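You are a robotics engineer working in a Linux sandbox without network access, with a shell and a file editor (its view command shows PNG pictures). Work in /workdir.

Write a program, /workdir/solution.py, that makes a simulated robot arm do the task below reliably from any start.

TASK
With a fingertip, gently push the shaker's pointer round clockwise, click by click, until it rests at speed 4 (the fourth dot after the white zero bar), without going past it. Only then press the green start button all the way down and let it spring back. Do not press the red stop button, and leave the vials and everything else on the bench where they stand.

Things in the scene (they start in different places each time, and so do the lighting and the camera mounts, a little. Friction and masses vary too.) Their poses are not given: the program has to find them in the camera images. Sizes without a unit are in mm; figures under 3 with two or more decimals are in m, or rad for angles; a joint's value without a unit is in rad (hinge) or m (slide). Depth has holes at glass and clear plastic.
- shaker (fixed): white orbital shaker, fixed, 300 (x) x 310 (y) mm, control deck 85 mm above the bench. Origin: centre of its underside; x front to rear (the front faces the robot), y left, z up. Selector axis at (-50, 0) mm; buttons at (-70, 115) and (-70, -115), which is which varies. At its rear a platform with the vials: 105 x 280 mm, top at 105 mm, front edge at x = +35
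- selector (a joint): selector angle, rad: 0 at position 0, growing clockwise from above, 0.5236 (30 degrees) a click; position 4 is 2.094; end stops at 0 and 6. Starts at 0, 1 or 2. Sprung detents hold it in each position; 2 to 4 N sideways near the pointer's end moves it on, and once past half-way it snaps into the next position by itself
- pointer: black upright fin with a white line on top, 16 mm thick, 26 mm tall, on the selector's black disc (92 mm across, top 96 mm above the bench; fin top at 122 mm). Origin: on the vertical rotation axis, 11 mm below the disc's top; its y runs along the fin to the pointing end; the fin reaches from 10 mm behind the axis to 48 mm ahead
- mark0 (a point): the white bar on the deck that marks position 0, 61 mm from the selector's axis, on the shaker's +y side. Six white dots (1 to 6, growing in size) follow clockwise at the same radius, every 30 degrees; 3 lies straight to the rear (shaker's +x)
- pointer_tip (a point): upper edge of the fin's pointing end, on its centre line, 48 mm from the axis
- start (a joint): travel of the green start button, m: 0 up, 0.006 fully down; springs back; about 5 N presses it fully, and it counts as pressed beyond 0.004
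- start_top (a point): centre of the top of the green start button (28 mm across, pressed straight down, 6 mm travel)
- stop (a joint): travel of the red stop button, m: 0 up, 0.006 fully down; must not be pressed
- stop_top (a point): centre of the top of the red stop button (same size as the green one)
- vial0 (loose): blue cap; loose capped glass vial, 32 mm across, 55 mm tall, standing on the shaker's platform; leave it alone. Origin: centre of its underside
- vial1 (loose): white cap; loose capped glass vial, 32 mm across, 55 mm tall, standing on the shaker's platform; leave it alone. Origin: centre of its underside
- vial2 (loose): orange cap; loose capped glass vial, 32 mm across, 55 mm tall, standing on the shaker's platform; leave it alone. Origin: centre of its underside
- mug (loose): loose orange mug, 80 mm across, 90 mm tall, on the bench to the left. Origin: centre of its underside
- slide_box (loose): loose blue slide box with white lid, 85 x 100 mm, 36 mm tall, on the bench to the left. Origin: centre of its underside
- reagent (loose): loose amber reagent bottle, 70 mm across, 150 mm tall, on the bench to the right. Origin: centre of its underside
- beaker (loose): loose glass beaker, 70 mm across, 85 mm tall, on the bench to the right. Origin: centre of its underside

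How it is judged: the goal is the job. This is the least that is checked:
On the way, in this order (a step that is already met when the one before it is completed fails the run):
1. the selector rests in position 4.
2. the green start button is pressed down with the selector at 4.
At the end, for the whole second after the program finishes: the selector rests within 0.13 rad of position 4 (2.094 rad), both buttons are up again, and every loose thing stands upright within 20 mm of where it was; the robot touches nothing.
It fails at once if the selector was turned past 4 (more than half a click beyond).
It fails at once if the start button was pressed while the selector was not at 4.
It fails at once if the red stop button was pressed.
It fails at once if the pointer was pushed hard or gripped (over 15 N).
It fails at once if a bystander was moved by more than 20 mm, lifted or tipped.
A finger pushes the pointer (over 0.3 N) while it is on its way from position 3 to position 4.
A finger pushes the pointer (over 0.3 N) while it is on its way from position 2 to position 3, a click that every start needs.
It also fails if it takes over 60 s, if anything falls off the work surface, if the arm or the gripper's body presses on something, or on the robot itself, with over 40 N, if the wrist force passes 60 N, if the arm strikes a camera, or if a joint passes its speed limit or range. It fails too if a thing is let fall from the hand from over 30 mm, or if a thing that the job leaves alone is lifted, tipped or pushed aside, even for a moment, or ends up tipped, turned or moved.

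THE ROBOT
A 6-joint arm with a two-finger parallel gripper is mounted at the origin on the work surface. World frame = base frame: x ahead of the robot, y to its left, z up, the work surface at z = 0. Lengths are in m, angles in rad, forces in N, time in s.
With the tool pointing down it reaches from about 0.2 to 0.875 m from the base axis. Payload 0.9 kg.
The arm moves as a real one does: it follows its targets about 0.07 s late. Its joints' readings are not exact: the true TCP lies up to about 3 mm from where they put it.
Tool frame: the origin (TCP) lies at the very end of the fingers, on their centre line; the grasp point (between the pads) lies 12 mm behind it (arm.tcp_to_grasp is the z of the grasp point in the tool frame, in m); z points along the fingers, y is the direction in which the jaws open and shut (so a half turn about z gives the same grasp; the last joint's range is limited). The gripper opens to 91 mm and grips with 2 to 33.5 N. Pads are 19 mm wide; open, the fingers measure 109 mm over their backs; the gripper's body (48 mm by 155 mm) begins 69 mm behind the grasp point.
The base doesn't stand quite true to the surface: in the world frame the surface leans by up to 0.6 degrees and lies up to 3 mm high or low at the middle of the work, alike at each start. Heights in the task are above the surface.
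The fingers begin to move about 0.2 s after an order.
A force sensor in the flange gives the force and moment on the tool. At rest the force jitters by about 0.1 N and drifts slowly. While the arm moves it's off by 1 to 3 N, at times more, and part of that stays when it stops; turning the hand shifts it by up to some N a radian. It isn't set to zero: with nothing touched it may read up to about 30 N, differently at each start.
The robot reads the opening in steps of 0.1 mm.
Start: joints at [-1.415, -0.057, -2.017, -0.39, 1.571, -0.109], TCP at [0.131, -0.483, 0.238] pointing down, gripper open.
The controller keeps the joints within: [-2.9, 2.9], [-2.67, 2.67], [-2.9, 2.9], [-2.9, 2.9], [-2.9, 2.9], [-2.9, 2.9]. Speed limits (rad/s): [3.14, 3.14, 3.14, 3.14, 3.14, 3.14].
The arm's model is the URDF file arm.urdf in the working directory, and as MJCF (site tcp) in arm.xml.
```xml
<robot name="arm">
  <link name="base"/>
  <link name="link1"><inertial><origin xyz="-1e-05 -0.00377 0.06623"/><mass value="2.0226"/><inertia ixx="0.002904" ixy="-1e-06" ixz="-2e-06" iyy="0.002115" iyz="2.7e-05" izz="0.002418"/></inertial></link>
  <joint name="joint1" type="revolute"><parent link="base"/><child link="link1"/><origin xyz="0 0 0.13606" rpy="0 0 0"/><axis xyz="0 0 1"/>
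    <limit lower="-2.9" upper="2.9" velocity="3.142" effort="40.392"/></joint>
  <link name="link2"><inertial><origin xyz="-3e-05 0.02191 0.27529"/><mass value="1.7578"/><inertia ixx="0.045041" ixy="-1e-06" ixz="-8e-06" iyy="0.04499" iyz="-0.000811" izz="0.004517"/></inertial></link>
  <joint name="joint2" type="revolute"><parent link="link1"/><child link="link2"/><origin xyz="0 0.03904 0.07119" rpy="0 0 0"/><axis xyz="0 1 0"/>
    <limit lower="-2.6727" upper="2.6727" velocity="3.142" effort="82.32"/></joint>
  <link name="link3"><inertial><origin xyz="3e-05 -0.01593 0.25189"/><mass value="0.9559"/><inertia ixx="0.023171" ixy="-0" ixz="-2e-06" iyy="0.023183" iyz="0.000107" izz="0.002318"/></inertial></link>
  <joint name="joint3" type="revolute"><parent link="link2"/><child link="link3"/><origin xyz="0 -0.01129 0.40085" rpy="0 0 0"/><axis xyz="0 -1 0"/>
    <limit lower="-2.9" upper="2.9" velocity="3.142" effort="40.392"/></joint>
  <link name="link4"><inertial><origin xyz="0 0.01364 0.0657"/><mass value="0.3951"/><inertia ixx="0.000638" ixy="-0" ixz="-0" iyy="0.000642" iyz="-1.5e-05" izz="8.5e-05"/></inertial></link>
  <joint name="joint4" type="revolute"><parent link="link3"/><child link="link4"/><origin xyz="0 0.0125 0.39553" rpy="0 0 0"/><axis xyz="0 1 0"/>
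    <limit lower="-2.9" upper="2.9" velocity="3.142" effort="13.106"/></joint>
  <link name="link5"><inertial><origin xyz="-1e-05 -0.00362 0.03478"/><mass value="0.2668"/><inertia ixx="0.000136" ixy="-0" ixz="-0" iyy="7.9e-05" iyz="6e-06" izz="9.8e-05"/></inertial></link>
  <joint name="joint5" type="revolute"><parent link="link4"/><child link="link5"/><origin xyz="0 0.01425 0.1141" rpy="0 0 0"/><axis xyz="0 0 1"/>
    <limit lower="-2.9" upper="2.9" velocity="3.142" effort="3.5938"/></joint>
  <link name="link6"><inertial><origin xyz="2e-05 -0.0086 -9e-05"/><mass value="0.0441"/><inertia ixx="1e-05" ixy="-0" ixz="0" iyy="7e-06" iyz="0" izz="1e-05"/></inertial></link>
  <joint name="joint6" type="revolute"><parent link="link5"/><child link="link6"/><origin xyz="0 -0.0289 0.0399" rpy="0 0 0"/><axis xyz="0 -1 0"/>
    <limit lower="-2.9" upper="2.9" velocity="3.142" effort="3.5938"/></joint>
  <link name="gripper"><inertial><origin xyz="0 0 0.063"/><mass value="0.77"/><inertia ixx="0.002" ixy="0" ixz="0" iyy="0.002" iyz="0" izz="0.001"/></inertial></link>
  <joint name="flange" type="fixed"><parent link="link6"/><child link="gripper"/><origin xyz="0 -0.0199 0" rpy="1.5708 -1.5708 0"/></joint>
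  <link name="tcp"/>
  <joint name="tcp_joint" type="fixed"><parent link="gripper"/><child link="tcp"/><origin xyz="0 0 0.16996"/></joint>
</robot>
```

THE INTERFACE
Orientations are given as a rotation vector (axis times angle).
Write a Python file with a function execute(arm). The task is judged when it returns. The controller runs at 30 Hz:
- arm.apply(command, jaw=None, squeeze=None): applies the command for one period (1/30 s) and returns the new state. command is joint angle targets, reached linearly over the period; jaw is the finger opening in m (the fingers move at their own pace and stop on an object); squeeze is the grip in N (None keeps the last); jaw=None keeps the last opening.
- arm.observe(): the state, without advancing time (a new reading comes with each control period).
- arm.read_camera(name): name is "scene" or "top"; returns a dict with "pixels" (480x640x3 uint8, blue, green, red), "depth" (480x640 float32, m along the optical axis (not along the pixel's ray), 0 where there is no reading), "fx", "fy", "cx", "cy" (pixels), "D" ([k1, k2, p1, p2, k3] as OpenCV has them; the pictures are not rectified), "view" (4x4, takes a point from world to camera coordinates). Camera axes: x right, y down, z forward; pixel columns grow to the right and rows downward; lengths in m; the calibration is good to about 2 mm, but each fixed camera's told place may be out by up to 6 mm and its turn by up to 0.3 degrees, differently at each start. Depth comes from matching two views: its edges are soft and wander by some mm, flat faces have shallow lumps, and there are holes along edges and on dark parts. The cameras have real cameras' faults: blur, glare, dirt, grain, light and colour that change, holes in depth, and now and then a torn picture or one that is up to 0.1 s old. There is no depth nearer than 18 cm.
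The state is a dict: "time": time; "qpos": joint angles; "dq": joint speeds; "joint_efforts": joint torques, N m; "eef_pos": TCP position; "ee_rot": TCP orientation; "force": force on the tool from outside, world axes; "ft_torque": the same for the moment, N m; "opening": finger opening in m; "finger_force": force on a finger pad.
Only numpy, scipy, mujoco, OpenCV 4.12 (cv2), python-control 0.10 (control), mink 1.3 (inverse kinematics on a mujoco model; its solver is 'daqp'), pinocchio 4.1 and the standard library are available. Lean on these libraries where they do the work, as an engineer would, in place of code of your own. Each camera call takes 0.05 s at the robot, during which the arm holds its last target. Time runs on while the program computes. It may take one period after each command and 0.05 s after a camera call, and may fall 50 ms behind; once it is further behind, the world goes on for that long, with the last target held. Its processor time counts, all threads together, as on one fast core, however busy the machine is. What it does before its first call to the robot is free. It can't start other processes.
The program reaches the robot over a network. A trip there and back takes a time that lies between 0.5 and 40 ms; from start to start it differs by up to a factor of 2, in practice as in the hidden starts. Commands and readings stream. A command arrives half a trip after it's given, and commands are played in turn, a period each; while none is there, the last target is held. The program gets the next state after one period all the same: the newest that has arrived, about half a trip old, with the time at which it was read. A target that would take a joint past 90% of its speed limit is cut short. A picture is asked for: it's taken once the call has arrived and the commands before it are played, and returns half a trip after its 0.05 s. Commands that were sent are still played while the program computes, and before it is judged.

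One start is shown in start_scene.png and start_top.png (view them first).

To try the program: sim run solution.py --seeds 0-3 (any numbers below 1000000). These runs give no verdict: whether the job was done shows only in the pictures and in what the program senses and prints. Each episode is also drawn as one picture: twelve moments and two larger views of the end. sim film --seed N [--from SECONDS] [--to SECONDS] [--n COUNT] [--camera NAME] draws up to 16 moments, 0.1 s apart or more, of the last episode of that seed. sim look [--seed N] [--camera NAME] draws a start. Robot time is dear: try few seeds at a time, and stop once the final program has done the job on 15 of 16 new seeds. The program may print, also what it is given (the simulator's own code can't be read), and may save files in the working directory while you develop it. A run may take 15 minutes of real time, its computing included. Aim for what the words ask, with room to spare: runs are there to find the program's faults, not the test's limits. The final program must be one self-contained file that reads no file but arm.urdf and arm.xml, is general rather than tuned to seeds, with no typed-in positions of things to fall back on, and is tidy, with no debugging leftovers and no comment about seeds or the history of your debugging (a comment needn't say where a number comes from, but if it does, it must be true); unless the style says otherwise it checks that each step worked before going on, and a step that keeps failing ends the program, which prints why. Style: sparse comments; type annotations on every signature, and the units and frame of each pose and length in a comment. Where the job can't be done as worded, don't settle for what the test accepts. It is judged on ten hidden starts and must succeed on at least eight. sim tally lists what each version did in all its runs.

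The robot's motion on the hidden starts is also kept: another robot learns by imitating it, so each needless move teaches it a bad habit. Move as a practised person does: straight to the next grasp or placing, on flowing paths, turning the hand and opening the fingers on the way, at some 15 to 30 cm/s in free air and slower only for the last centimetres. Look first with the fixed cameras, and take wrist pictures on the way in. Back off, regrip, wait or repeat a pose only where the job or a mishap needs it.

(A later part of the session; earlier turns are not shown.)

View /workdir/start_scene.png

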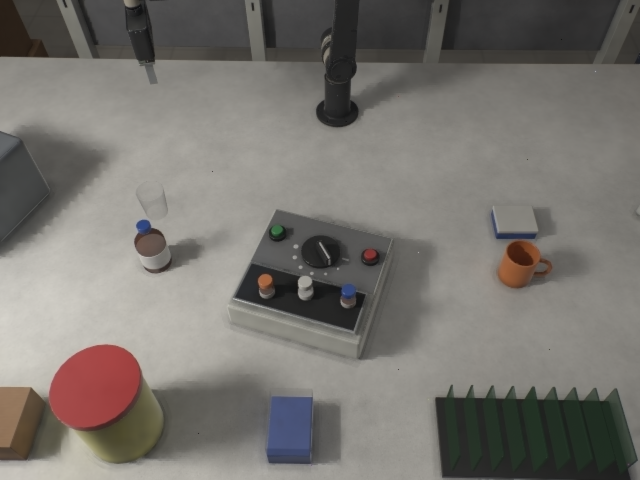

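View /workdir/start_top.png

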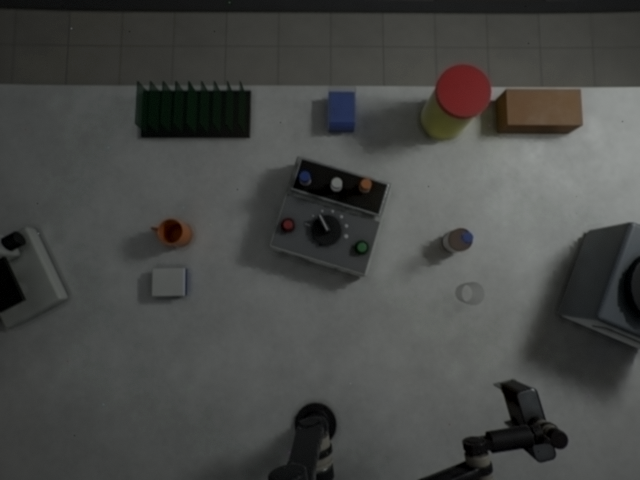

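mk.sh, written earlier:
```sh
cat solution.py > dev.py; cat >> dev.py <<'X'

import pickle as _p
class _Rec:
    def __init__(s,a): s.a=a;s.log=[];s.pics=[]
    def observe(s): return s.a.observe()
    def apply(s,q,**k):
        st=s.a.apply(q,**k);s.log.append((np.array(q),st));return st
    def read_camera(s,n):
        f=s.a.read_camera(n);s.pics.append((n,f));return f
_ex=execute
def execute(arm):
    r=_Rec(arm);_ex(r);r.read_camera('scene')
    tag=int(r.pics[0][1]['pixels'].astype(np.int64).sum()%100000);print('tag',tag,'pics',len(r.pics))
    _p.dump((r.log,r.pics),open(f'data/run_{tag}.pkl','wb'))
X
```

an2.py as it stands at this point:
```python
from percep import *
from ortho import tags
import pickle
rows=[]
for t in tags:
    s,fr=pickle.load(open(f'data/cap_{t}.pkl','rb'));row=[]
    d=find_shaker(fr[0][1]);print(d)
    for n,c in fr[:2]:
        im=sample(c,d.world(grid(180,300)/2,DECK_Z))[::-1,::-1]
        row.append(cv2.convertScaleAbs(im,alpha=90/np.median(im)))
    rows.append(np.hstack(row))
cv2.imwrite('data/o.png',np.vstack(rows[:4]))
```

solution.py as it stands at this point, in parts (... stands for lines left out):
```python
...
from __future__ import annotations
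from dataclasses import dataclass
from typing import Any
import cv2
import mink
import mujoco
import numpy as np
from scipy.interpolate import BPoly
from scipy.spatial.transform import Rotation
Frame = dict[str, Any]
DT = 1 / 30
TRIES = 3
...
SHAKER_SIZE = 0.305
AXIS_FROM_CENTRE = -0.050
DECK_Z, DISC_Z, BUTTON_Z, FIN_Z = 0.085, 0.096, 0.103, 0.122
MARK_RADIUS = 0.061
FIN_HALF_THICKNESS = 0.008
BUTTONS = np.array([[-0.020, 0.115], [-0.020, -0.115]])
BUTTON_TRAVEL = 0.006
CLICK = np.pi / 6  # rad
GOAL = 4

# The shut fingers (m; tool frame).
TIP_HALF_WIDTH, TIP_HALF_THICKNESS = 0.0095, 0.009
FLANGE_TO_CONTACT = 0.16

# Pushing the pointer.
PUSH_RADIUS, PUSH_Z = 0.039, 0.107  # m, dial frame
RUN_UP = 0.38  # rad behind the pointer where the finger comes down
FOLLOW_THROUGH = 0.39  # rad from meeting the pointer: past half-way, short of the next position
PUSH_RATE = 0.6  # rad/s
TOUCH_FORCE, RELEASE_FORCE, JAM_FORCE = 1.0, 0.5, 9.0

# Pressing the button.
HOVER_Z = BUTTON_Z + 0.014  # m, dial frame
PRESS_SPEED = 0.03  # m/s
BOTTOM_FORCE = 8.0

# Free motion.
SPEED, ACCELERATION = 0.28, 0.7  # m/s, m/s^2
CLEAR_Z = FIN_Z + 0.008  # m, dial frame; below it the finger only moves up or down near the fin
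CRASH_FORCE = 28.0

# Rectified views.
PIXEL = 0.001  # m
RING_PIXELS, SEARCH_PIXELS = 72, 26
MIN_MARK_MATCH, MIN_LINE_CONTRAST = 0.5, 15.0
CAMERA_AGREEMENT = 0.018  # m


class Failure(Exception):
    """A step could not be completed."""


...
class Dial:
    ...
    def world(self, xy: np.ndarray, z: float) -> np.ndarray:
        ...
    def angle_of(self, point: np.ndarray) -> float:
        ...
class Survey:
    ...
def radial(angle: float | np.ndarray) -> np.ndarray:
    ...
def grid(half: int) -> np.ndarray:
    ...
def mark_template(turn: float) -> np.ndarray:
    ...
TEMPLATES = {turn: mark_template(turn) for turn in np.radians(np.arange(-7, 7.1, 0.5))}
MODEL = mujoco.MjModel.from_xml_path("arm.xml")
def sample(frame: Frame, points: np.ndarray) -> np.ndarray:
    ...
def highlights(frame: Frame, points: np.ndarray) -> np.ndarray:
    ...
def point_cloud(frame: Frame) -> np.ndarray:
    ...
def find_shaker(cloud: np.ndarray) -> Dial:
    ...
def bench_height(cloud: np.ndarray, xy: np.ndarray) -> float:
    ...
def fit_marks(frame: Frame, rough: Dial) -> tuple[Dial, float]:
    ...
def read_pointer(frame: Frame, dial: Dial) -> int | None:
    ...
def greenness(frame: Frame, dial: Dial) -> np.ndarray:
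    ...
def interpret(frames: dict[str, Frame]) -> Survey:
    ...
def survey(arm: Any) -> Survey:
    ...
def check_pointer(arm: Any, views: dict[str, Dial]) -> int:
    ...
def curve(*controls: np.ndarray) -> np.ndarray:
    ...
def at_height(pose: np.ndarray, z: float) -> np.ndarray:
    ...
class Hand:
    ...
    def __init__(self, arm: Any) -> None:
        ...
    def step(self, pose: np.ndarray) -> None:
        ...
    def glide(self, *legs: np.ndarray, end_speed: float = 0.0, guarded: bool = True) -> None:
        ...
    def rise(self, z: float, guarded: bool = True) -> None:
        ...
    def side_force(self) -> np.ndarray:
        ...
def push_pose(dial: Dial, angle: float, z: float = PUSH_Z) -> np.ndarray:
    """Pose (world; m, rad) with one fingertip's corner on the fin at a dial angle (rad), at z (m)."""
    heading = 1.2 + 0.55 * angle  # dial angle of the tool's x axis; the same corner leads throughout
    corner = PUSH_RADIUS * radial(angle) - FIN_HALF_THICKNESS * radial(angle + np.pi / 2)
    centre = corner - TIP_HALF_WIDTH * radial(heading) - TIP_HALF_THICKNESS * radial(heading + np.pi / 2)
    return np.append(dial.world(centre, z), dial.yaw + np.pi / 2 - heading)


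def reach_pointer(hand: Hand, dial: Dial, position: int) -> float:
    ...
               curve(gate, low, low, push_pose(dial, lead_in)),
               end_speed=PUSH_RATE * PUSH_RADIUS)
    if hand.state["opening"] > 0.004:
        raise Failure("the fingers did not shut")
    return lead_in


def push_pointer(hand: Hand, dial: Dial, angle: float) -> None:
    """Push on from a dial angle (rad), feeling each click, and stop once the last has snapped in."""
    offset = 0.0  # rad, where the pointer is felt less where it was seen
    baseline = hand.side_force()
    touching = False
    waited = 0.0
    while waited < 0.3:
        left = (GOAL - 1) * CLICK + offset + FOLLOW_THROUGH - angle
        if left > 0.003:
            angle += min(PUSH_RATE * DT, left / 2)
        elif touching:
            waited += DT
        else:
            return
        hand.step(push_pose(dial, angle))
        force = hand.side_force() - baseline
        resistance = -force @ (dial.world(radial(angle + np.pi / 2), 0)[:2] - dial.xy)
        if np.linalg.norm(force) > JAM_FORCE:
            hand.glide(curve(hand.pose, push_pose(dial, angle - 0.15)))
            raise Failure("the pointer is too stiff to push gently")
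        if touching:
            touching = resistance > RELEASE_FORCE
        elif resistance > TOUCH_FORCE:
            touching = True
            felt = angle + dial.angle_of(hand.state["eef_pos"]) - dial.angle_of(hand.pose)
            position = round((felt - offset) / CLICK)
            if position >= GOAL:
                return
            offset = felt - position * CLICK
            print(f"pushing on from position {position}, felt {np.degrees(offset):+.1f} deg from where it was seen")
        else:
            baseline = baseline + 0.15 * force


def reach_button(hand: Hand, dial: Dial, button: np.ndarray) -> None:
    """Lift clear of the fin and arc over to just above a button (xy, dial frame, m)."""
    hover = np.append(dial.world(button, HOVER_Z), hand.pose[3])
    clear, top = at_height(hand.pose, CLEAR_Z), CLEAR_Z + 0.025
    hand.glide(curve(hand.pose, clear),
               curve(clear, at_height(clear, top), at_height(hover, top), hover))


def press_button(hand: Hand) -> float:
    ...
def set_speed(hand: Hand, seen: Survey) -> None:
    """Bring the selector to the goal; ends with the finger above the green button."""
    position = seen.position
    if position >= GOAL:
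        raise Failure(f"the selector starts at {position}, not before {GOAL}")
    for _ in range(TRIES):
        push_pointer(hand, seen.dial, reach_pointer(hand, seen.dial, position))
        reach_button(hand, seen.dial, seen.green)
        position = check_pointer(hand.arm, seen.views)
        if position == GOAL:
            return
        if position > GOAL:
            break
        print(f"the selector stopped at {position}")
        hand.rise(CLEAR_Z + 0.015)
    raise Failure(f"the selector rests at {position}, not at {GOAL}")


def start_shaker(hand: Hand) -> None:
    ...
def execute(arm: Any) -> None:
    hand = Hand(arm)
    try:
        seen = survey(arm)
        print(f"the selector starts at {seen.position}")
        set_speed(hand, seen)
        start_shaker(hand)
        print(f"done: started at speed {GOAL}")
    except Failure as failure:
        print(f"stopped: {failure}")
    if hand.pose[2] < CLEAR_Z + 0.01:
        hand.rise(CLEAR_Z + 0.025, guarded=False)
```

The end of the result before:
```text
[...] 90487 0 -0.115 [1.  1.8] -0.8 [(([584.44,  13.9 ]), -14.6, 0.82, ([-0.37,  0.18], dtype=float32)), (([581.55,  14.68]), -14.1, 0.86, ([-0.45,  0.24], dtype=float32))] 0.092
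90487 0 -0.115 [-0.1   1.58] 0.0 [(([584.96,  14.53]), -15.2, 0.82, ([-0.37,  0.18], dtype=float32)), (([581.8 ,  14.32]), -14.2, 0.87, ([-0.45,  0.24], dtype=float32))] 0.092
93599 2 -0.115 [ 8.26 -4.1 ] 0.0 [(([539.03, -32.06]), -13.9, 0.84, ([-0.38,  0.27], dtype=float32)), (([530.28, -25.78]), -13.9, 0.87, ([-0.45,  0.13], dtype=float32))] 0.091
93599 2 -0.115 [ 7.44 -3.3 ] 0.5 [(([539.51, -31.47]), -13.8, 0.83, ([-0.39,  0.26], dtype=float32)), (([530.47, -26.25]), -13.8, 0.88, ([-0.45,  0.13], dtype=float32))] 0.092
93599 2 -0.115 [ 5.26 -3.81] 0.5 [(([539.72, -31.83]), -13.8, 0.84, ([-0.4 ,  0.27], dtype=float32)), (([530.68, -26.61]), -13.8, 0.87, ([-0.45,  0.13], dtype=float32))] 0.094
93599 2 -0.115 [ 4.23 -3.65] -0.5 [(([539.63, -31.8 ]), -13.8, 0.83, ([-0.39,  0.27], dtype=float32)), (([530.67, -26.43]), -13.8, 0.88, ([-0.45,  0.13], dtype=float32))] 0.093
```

```bash
cd /workdir; python3 - <<'E'
s=open('solution.py').read()
s=s.replace("CAMERA_AGREEMENT = 0.018","CAMERA_AGREEMENT = 0.022")
s=s.replace("""    touching = False
    waited""","""    touching = False
    last_met = -1
    waited""")
s=s.replace("""            offset = felt - position * CLICK
            print(f"pushing on from position {position}, felt {np.degrees(offset):+.1f} deg from where it was seen")
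""","""            if position > last_met:
                last_met, offset = position, felt - position * CLICK
                print(f"met the pointer at {position} ({np.degrees(offset):+.1f} deg)")
""")
open('solution.py','w').write(s)
E
sh mk.sh; sim run dev.py --seeds 0-2
cat > plot3.py <<'E'
import pickle,sys,numpy as np,mujoco,matplotlib;matplotlib.use('Agg');import matplotlib.pyplot as plt
import solution as S,cv2
n=len(sys.argv)-1;fig,ax=plt.subplots(5,n,figsize=(6*n,13),squeeze=False);ims=[]
for c,f in enumerate(sys.argv[1:]):
    log,pics=pickle.load(open(f'data/run_{f}.pkl','rb'));G=lambda k:np.array([s[k] for _,s in log])
    t=G('time');P=G('eef_pos');F=G('force');M=G('ft_torque')
    ax[0,c].plot(t[1:],np.linalg.norm(np.diff(P,axis=0),axis=1)/np.maximum(np.diff(t),1e-3));ax[0,c].set_title('speed')
    ax[1,c].plot(t,P[:,2]);ax[1,c].set_ylim(.09,.17);ax[2,c].plot(t,F-F[90]);ax[3,c].plot(t,((M-M[90])/.16).clip(-6,6))
    ax[4,c].plot(-P[60:,1],P[60:,0],'.-');ax[4,c].axis('equal')
for a in ax.flat:a.grid()
plt.tight_layout();plt.savefig('data/o.png')
E
python3 plot3.py $(ls -tr data/run_* | tail -3 | grep -o '[0-9]\+')
```

View /workdir/data/o.png

```text
seed 0: ran (10.46 s)
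  peaks (forces smoothed over 0.04 s; joint_speed as a share of its limit): {'wrist_N': 11.06, 'joint_speed': 0.21}
  printed:
    the selector starts at 1
    met the pointer at 1 (+3.4 deg)
    met the pointer at 2 (+3.4 deg)
    met the pointer at 3 (+3.2 deg)
    the green button went down 6.5 mm
    done: started at speed 4
    tag 87477 pics 4
seed 1: ran (10.87 s, 0.05 s of it while the program computed)
  peaks (forces smoothed over 0.04 s; joint_speed as a share of its limit): {'wrist_N': 13.56, 'joint_speed': 0.24}
  printed:
    the selector starts at 1
    met the pointer at 1 (+10.2 deg)
    met the pointer at 2 (+12.2 deg)
    met the pointer at 3 (+10.7 deg)
    the green button went down 7.1 mm
    done: started at speed 4
    tag 8026 pics 4
seed 2: ran (9.58 s, 0.05 s of it while the program computed)
  peaks (forces smoothed over 0.04 s; joint_speed as a share of its limit): {'wrist_N': 13.51, 'joint_speed': 0.22}
  printed:
    the selector starts at 2
    met the pointer at 2 (+5.9 deg)
    met the pointer at 3 (+6.6 deg)
    the green button went down 6.4 mm
    done: started at speed 4
    tag 93599 pics 4
seed 0 drawn, picture: /workdir/pics/film_11_0.png
seed 1 drawn, picture: /workdir/pics/film_11_1.png
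seed 2 drawn, picture: /workdir/pics/film_11_2.png
3 run
```

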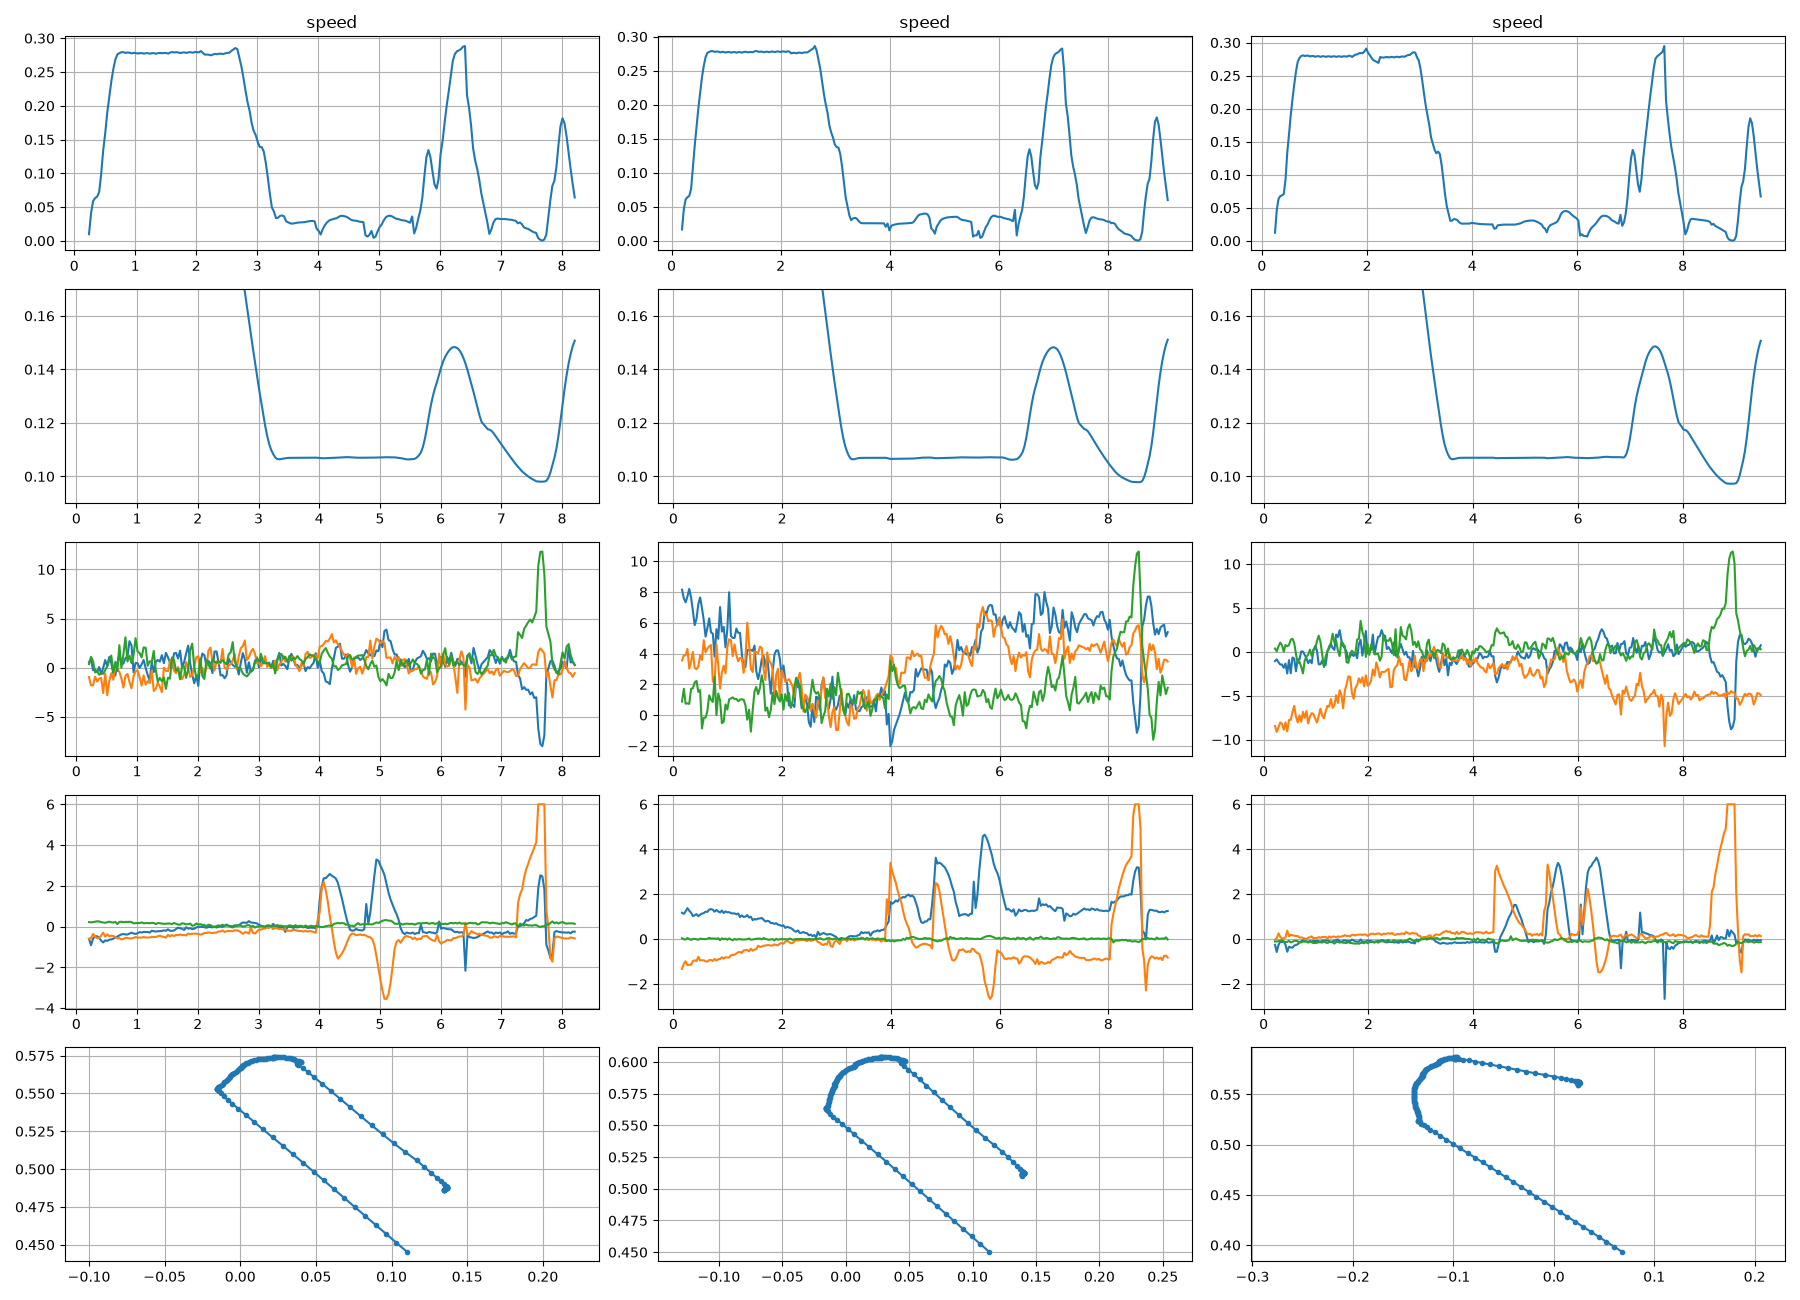

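```bash
cd /workdir; python3 - <<'E'
s=open('solution.py').read()
s=s.replace("""TIP_HALF_WIDTH, TIP_HALF_THICKNESS = 0.0095, 0.009
""","""TIP_CORNER = 0.007  # where a fingertip's corner makes contact, along both x and y
""")
s=s.replace("centre = corner - TIP_HALF_WIDTH * radial(heading) - TIP_HALF_THICKNESS * radial(heading + np.pi / 2)",
"centre = corner - TIP_CORNER * (radial(heading) + radial(heading + np.pi / 2))")
s=s.replace("def push_pointer(hand: Hand, dial: Dial, angle: float) -> None:","def push_pointer(hand: Hand, dial: Dial, start: int, angle: float) -> None:")
s=s.replace("position = round((felt - offset) / CLICK)","position = max(start, int((felt - offset) / CLICK + 0.3))")
s=s.replace("push_pointer(hand, seen.dial, reach_pointer(hand, seen.dial, position))","angle = reach_pointer(hand, seen.dial, position)\n        push_pointer(hand, seen.dial, position, angle)")
s=s.replace("RUN_UP = 0.38","RUN_UP = 0.42")
s=s.replace("SPEED, ACCELERATION = 0.28, 0.7","SPEED, ACCELERATION = 0.28, 0.6")
s=s.replace("CLEAR_Z + 0.025\n    hand.glide","CLEAR_Z + 0.035\n    hand.glide")
open('solution.py','w').write(s)
E
sh mk.sh; cp dev.py fault.py; cat >> fault.py <<'E'
_pp=push_pointer;_n=[0]
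def push_pointer(*a):
    global FOLLOW_THROUGH
    FOLLOW_THROUGH=0.12 if _n[0]==0 else 0.39;_n[0]+=1;_pp(*a)
E
sim run fault.py --seeds 3; sim run dev.py --seeds 4-5;python3 plot3.py $(ls -tr data/run_* | tail -3 | grep -o '[0-9]\+'); sim film --seed 4 --from 3.2 --to 10.7 --n 16
```

View /workdir/data/o.png

```text
seed 3: ran (13.48 s)
  peaks (forces smoothed over 0.04 s; joint_speed as a share of its limit): {'wrist_N': 11.68, 'joint_speed': 0.22}
  printed:
    the selector starts at 2
    met the pointer at 2 (-6.2 deg)
    met the pointer at 3 (-6.8 deg)
    the selector stopped at 3
    met the pointer at 3 (-6.8 deg)
    the green button went down 6.5 mm
    done: started at speed 4
    tag 68401 pics 5
seed 3 drawn, picture: /workdir/pics/film_12_3.png
1 run
seed 4: ran (11.5 s)
  peaks (forces smoothed over 0.04 s; joint_speed as a share of its limit): {'wrist_N': 11.67, 'joint_speed': 0.22}
  printed:
    the selector starts at 0
    met the pointer at 0 (+4.0 deg)
    met the pointer at 1 (+2.1 deg)
    met the pointer at 2 (-2.3 deg)
    met the pointer at 3 (-6.0 deg)
    the green button went down 6.8 mm
    done: started at speed 4
    tag 90487 pics 4
seed 5: ran (10.72 s)
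  peaks (forces smoothed over 0.04 s; joint_speed as a share of its limit): {'wrist_N': 11.03, 'joint_speed': 0.23}
  printed:
    the selector starts at 1
    met the pointer at 1 (-2.6 deg)
    met the pointer at 2 (-4.7 deg)
    met the pointer at 3 (-6.0 deg)
    the green button went down 6.1 mm
    done: started at speed 4
    tag 76112 pics 4
seed 4 drawn, picture: /workdir/pics/film_14_4.png
seed 5 drawn, picture: /workdir/pics/film_14_5.png
2 run
picture: /workdir/pics/part_0_4.png
```

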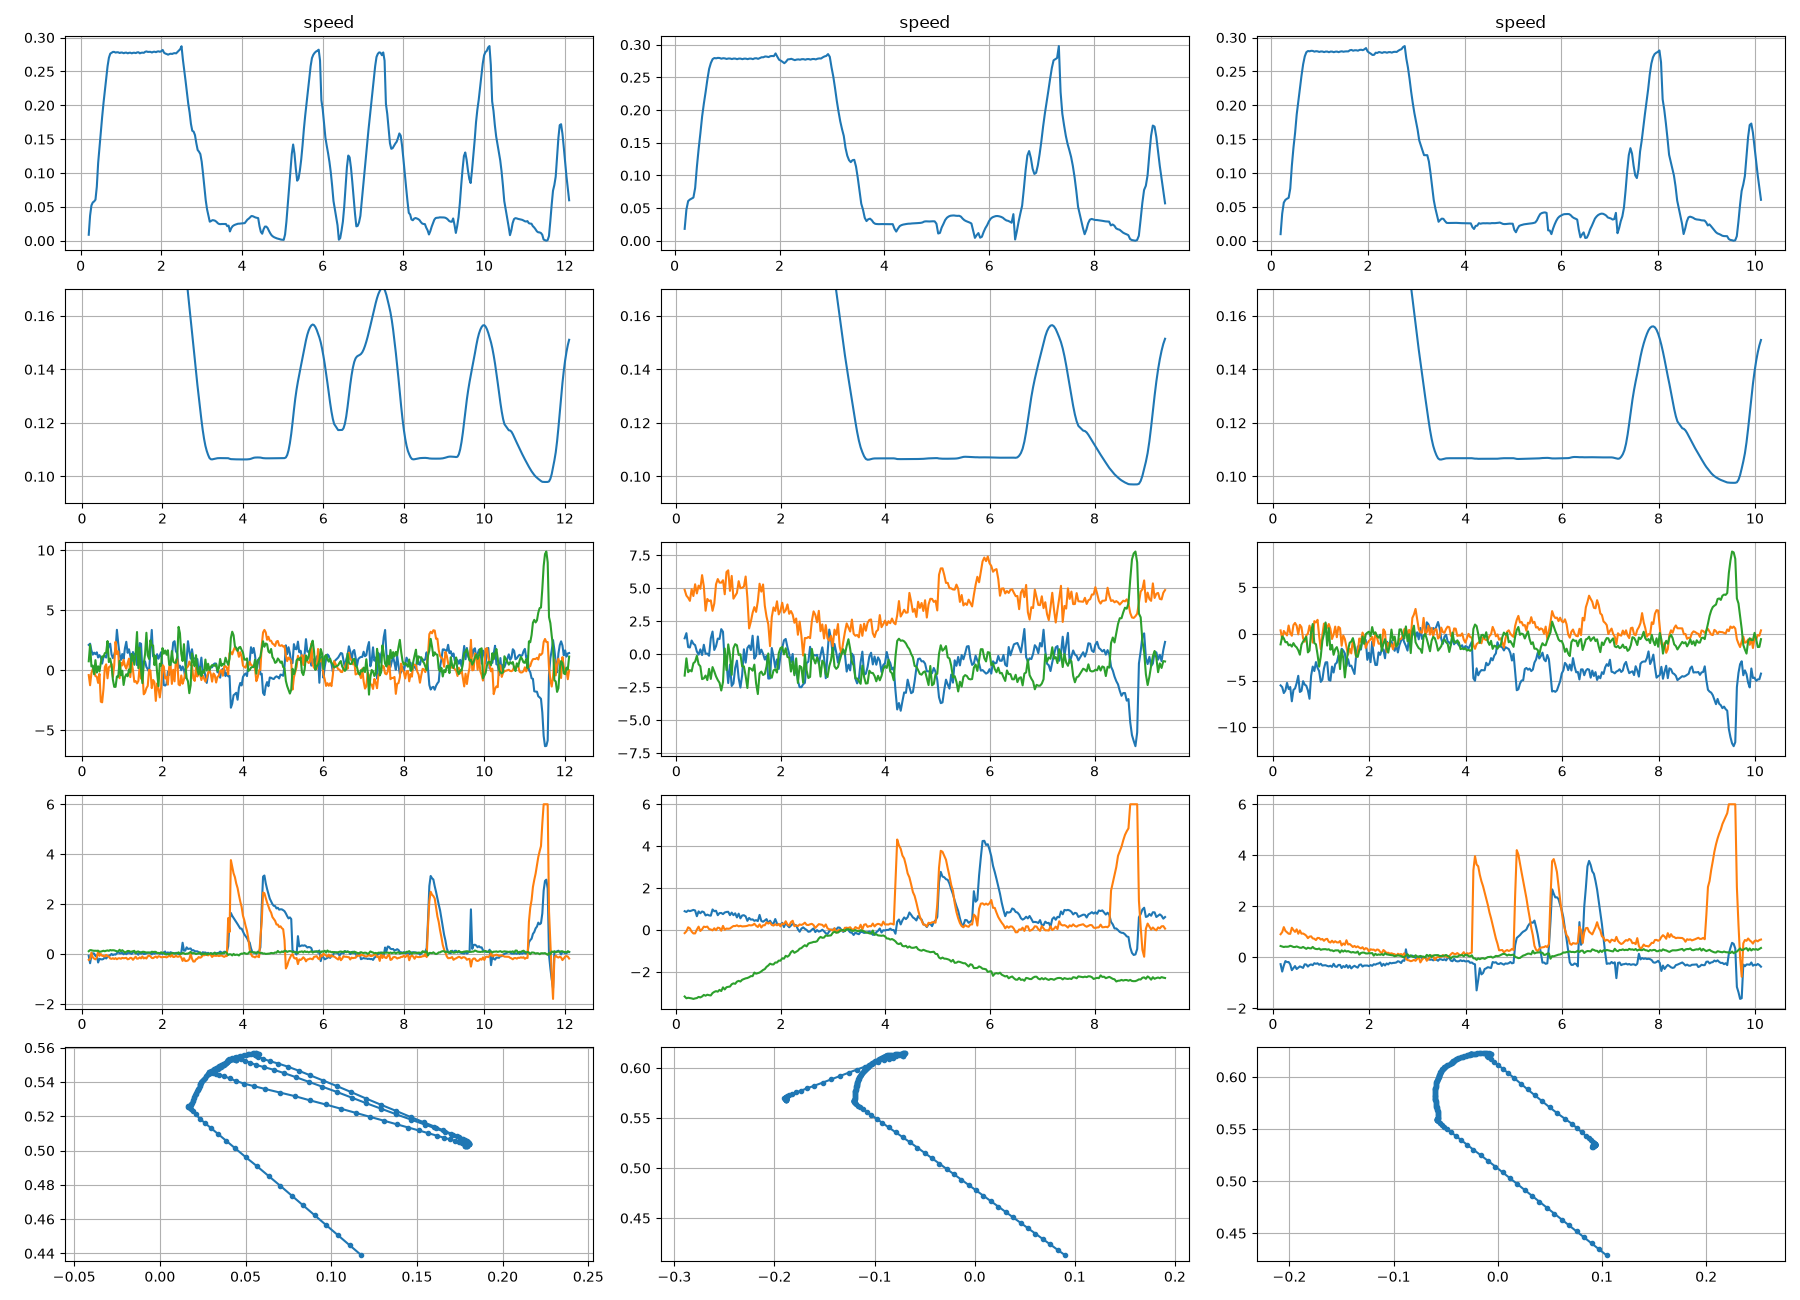

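View /workdir/pics/part_0_4.png

```bash
cd /workdir; python3 - <<'E'
s=open('solution.py').read()
s=s.replace("TIP_CORNER = 0.007 ","TIP_CORNER = 0.0075 ")
s=s.replace("CLICK + 0.3))","CLICK + 0.4))")
s=s.replace("""    centre = corner - TIP_CORNER * (radial(heading) + radial(heading + np.pi / 2))""","""    centre = corner - TIP_CORNER * (radial(heading) + radial(heading + np.pi / 2))""")
s=s.replace("dial.yaw + np.pi / 2 - heading)\n","dial.yaw + np.pi / 2 - heading)\n")
open('solution.py','w').write(s)
E
sed -n '/^def push_pose/,$p' solution.py
python3 - <<'E'
import pickle,glob,numpy as np,solution as S
for f in sorted(glob.glob('data/run_*')):
    log,p=pickle.load(open(f,'rb'));r=S.interpret(dict(p[:2]));o=[]
    for n,fr in p[2:]:
        view=S.highlights(fr,r.views[n].world(S.grid(60),S.FIN_Z));a=np.radians(np.arange(-15,196))
        rays=(S.radial(a)[:,None]*np.arange(8,42)[:,None]+60).astype('f4')
        c=np.percentile(S.cv2.remap(view,rays[...,1],rays[...,0],1),30,axis=1);k=c.argmax()
        o.append((int(k-15),int(c[k]),int(c[abs(np.arange(211)-k)>25].max())))
    print(f,o)
E
```

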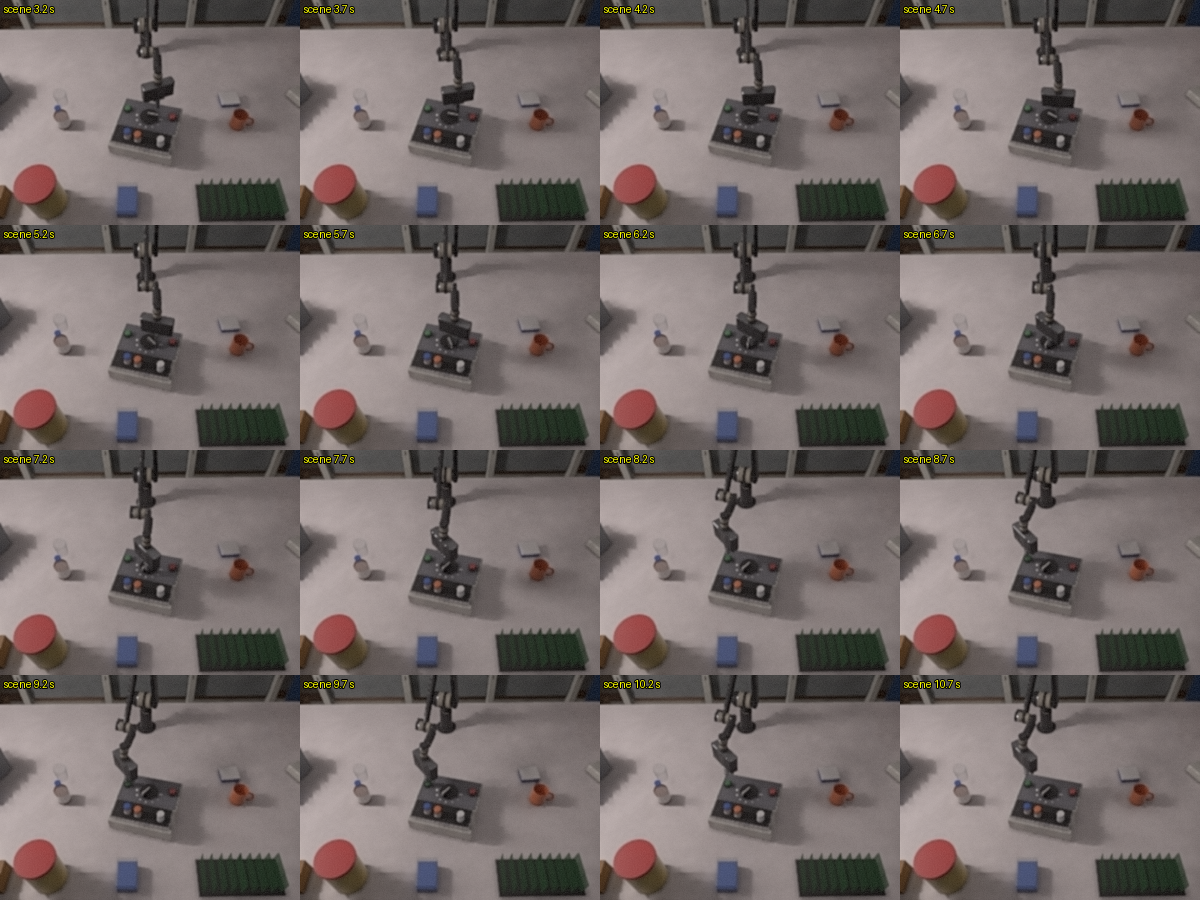

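```text
def push_pose(dial: Dial, angle: float, z: float = PUSH_Z) -> np.ndarray:
    """Pose (world; m, rad) with one fingertip's corner on the fin at a dial angle (rad), at z (m)."""
    heading = 1.2 + 0.55 * angle  # dial angle of the tool's x axis; the same corner leads throughout
    corner = PUSH_RADIUS * radial(angle) - FIN_HALF_THICKNESS * radial(angle + np.pi / 2)
    centre = corner - TIP_CORNER * (radial(heading) + radial(heading + np.pi / 2))
    return np.append(dial.world(centre, z), dial.yaw + np.pi / 2 - heading)


def reach_pointer(hand: Hand, dial: Dial, position: int) -> float:
    """Come down behind the pointer, curving into the push. Returns the dial angle reached (rad)."""
    angle = position * CLICK - RUN_UP
    lead_in = angle + 0.1
    gate, low = push_pose(dial, angle, CLEAR_Z), push_pose(dial, angle)
    top = max(hand.pose[2], CLEAR_Z + 0.05)
    hand.glide(curve(hand.pose, at_height(hand.pose, top) / 2 + at_height(gate, top) / 2,
                     at_height(gate, top), gate),
               curve(gate, low, low, push_pose(dial, lead_in)),
               end_speed=PUSH_RATE * PUSH_RADIUS)
    if hand.state["opening"] > 0.004:
        raise Failure("the fingers did not shut")
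    return lead_in


def push_pointer(hand: Hand, dial: Dial, start: int, angle: float) -> None:
    """Push on from a dial angle (rad), feeling each click, and stop once the last has snapped in."""
    offset = 0.0  # rad, where the pointer is felt less where it was seen
    baseline = hand.side_force()
    touching = False
    last_met = -1
    waited = 0.0
    while waited < 0.3:
        left = (GOAL - 1) * CLICK + offset + FOLLOW_THROUGH - angle
        if left > 0.003:
            angle += min(PUSH_RATE * DT, left / 2)
        elif touching:
            waited += DT
        else:
            return
        hand.step(push_pose(dial, angle))
        force = hand.side_force() - baseline
        resistance = -force @ (dial.world(radial(angle + np.pi / 2), 0)[:2] - dial.xy)
        if np.linalg.norm(force) > JAM_FORCE:
            hand.glide(curve(hand.pose, push_pose(dial, angle - 0.15)))
            raise Failure("the pointer is too stiff to push gently")
        if touching:
            touching = resistance > RELEASE_FORCE
        elif resistance > TOUCH_FORCE:
            touching = True
            felt = angle + dial.angle_of(hand.state["eef_pos"]) - dial.angle_of(hand.pose)
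            position = max(start, int((felt - offset) / CLICK + 0.4))
            if position >= GOAL:
                return
            if position > last_met:
                last_met, offset = position, felt - position * CLICK
                print(f"met the pointer at {position} ({np.degrees(offset):+.1f} deg)")
        else:
            baseline = baseline + 0.15 * force


def reach_button(hand: Hand, dial: Dial, button: np.ndarray) -> None:
    """Lift clear of the fin and arc over to just above a button (xy, dial frame, m)."""
    hover = np.append(dial.world(button, HOVER_Z), hand.pose[3])
    clear, top = at_height(hand.pose, CLEAR_Z), CLEAR_Z + 0.035
    hand.glide(curve(hand.pose, clear),
               curve(clear, at_height(clear, top), at_height(hover, top), hover))


def press_button(hand: Hand) -> float:
    """Press straight down to the hard stop. Returns the springy travel felt before it (m)."""
    heights, forces = [], []  # world z, m; upward force, N
    load = 0.0
    while load < BOTTOM_FORCE:
        if hand.pose[2] < BUTTON_Z - BUTTON_TRAVEL - 0.008:
            return 0.0
        speed = PRESS_SPEED * np.clip(1 - load / 6, 0.2, 1)
        hand.step(at_height(hand.pose, hand.pose[2] - speed * DT))
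        heights.append(hand.state["eef_pos"][2])
        forces.append(hand.state["force"][2])
        load = forces[-1] - np.median(forces[:9])
    free = np.flatnonzero(np.array(forces) - np.median(forces[:9]) < TOUCH_FORCE)
    return heights[free[-1]] - heights[-1]


def set_speed(hand: Hand, seen: Survey) -> None:
    """Bring the selector to the goal; ends with the finger above the green button."""
    position = seen.position
    if position >= GOAL:
        raise Failure(f"the selector starts at {position}, not before {GOAL}")
    for _ in range(TRIES):
        angle = reach_pointer(hand, seen.dial, position)
        push_pointer(hand, seen.dial, position, angle)
        reach_button(hand, seen.dial, seen.green)
        position = check_pointer(hand.arm, seen.views)
        if position == GOAL:
            return
        if position > GOAL:
            break
        print(f"the selector stopped at {position}")
        hand.rise(CLEAR_Z + 0.015)
    raise Failure(f"the selector rests at {position}, not at {GOAL}")


def start_shaker(hand: Hand) -> None:
    for _ in range(TRIES):
        travel = press_button(hand)
        print(f"the green button went down {travel * 1000:.1f} mm")
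        if travel > 0.75 * BUTTON_TRAVEL:
            return
        hand.rise(HOVER_Z)
    raise Failure("the green button did not go all the way down")


def execute(arm: Any) -> None:
    hand = Hand(arm)
    try:
        seen = survey(arm)
        print(f"the selector starts at {seen.position}")
        set_speed(hand, seen)
        start_shaker(hand)
        print(f"done: started at speed {GOAL}")
    except Failure as failure:
        print(f"stopped: {failure}")
    if hand.pose[2] < CLEAR_Z + 0.01:
        hand.rise(CLEAR_Z + 0.025, guarded=False)
data/run_68401.pkl [(90, 99, 0), (118, 105, 0), (119, 121, 0)]
data/run_76112.pkl [(118, 78, 2), (118, 77, 3)]
data/run_8026.pkl [(119, 91, 0), (119, 89, 0)]
data/run_87477.pkl [(117, 117, 3), (118, 129, 3)]
data/run_90487.pkl [(118, 121, 0), (118, 119, 0)]
data/run_93599.pkl [(119, 106, 1), (119, 108, 2)]
```

```bash
cd /workdir; sim run solution.py --seeds 100-107 | grep -v drawn
```

```text
seed 100: ran (10.51 s)
  peaks (forces smoothed over 0.04 s; joint_speed as a share of its limit): {'wrist_N': 12.51, 'joint_speed': 0.22}
  printed:
    the selector starts at 1
    met the pointer at 1 (-3.1 deg)
    met the pointer at 2 (-6.3 deg)
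    met the pointer at 3 (-7.5 deg)
    the green button went down 6.5 mm
    done: started at speed 4
seed 101: ran (10.53 s, 0.05 s of it while the program computed)
  peaks (forces smoothed over 0.04 s; joint_speed as a share of its limit): {'wrist_N': 12.26, 'joint_speed': 0.21}
  printed:
    the selector starts at 1
    met the pointer at 1 (-3.0 deg)
    met the pointer at 2 (-1.7 deg)
    met the pointer at 3 (-2.4 deg)
    the green button went down 6.2 mm
    done: started at speed 4
seed 102: ran (11.4 s)
  peaks (forces smoothed over 0.04 s; joint_speed as a share of its limit): {'wrist_N': 12.04, 'joint_speed': 0.24}
  printed:
    the selector starts at 0
    met the pointer at 0 (+2.1 deg)
    met the pointer at 1 (+2.9 deg)
    met the pointer at 2 (+2.4 deg)
    met the pointer at 3 (+1.3 deg)
    the green button went down 6.2 mm
    done: started at speed 4
seed 103: ran (11.07 s)
  peaks (forces smoothed over 0.04 s; joint_speed as a share of its limit): {'wrist_N': 12.86, 'joint_speed': 0.22}
  printed:
    the selector starts at 0
    met the pointer at 0 (+4.3 deg)
    met the pointer at 1 (+5.1 deg)
    met the pointer at 2 (+4.4 deg)
    met the pointer at 3 (+1.8 deg)
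    the green button went down 6.2 mm
    done: started at speed 4
seed 104: ran (10.77 s, 0.05 s of it while the program computed)
  peaks (forces smoothed over 0.04 s; joint_speed as a share of its limit): {'wrist_N': 11.78, 'joint_speed': 0.23}
  printed:
    the selector starts at 1
    met the pointer at 1 (+1.5 deg)
    met the pointer at 2 (+0.1 deg)
    met the pointer at 3 (-0.7 deg)
    the green button went down 5.4 mm
    done: started at speed 4
seed 105: ran (11.06 s, 0.06 s of it while the program computed)
  peaks (forces smoothed over 0.04 s; joint_speed as a share of its limit): {'wrist_N': 11.65, 'joint_speed': 0.24}
  printed:
    the selector starts at 1
    met the pointer at 1 (+0.9 deg)
    met the pointer at 2 (+1.6 deg)
    met the pointer at 3 (+1.9 deg)
    the green button went down 6.5 mm
    done: started at speed 4
seed 106: ran (9.33 s)
  peaks (forces smoothed over 0.04 s; joint_speed as a share of its limit): {'wrist_N': 11.81, 'joint_speed': 0.2}
  printed:
    the selector starts at 2
    met the pointer at 2 (-4.4 deg)
    met the pointer at 3 (-6.8 deg)
    the green button went down 6.3 mm
    done: started at speed 4
seed 107: ran (10.28 s)
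  peaks (forces smoothed over 0.04 s; joint_speed as a share of its limit): {'wrist_N': 11.42, 'joint_speed': 0.22}
  printed:
    the selector starts at 1
    met the pointer at 1 (-6.6 deg)
    met the pointer at 2 (-7.8 deg)
    met the pointer at 3 (-9.7 deg)
    the green button went down 6.0 mm
    done: started at speed 4
8 run
```

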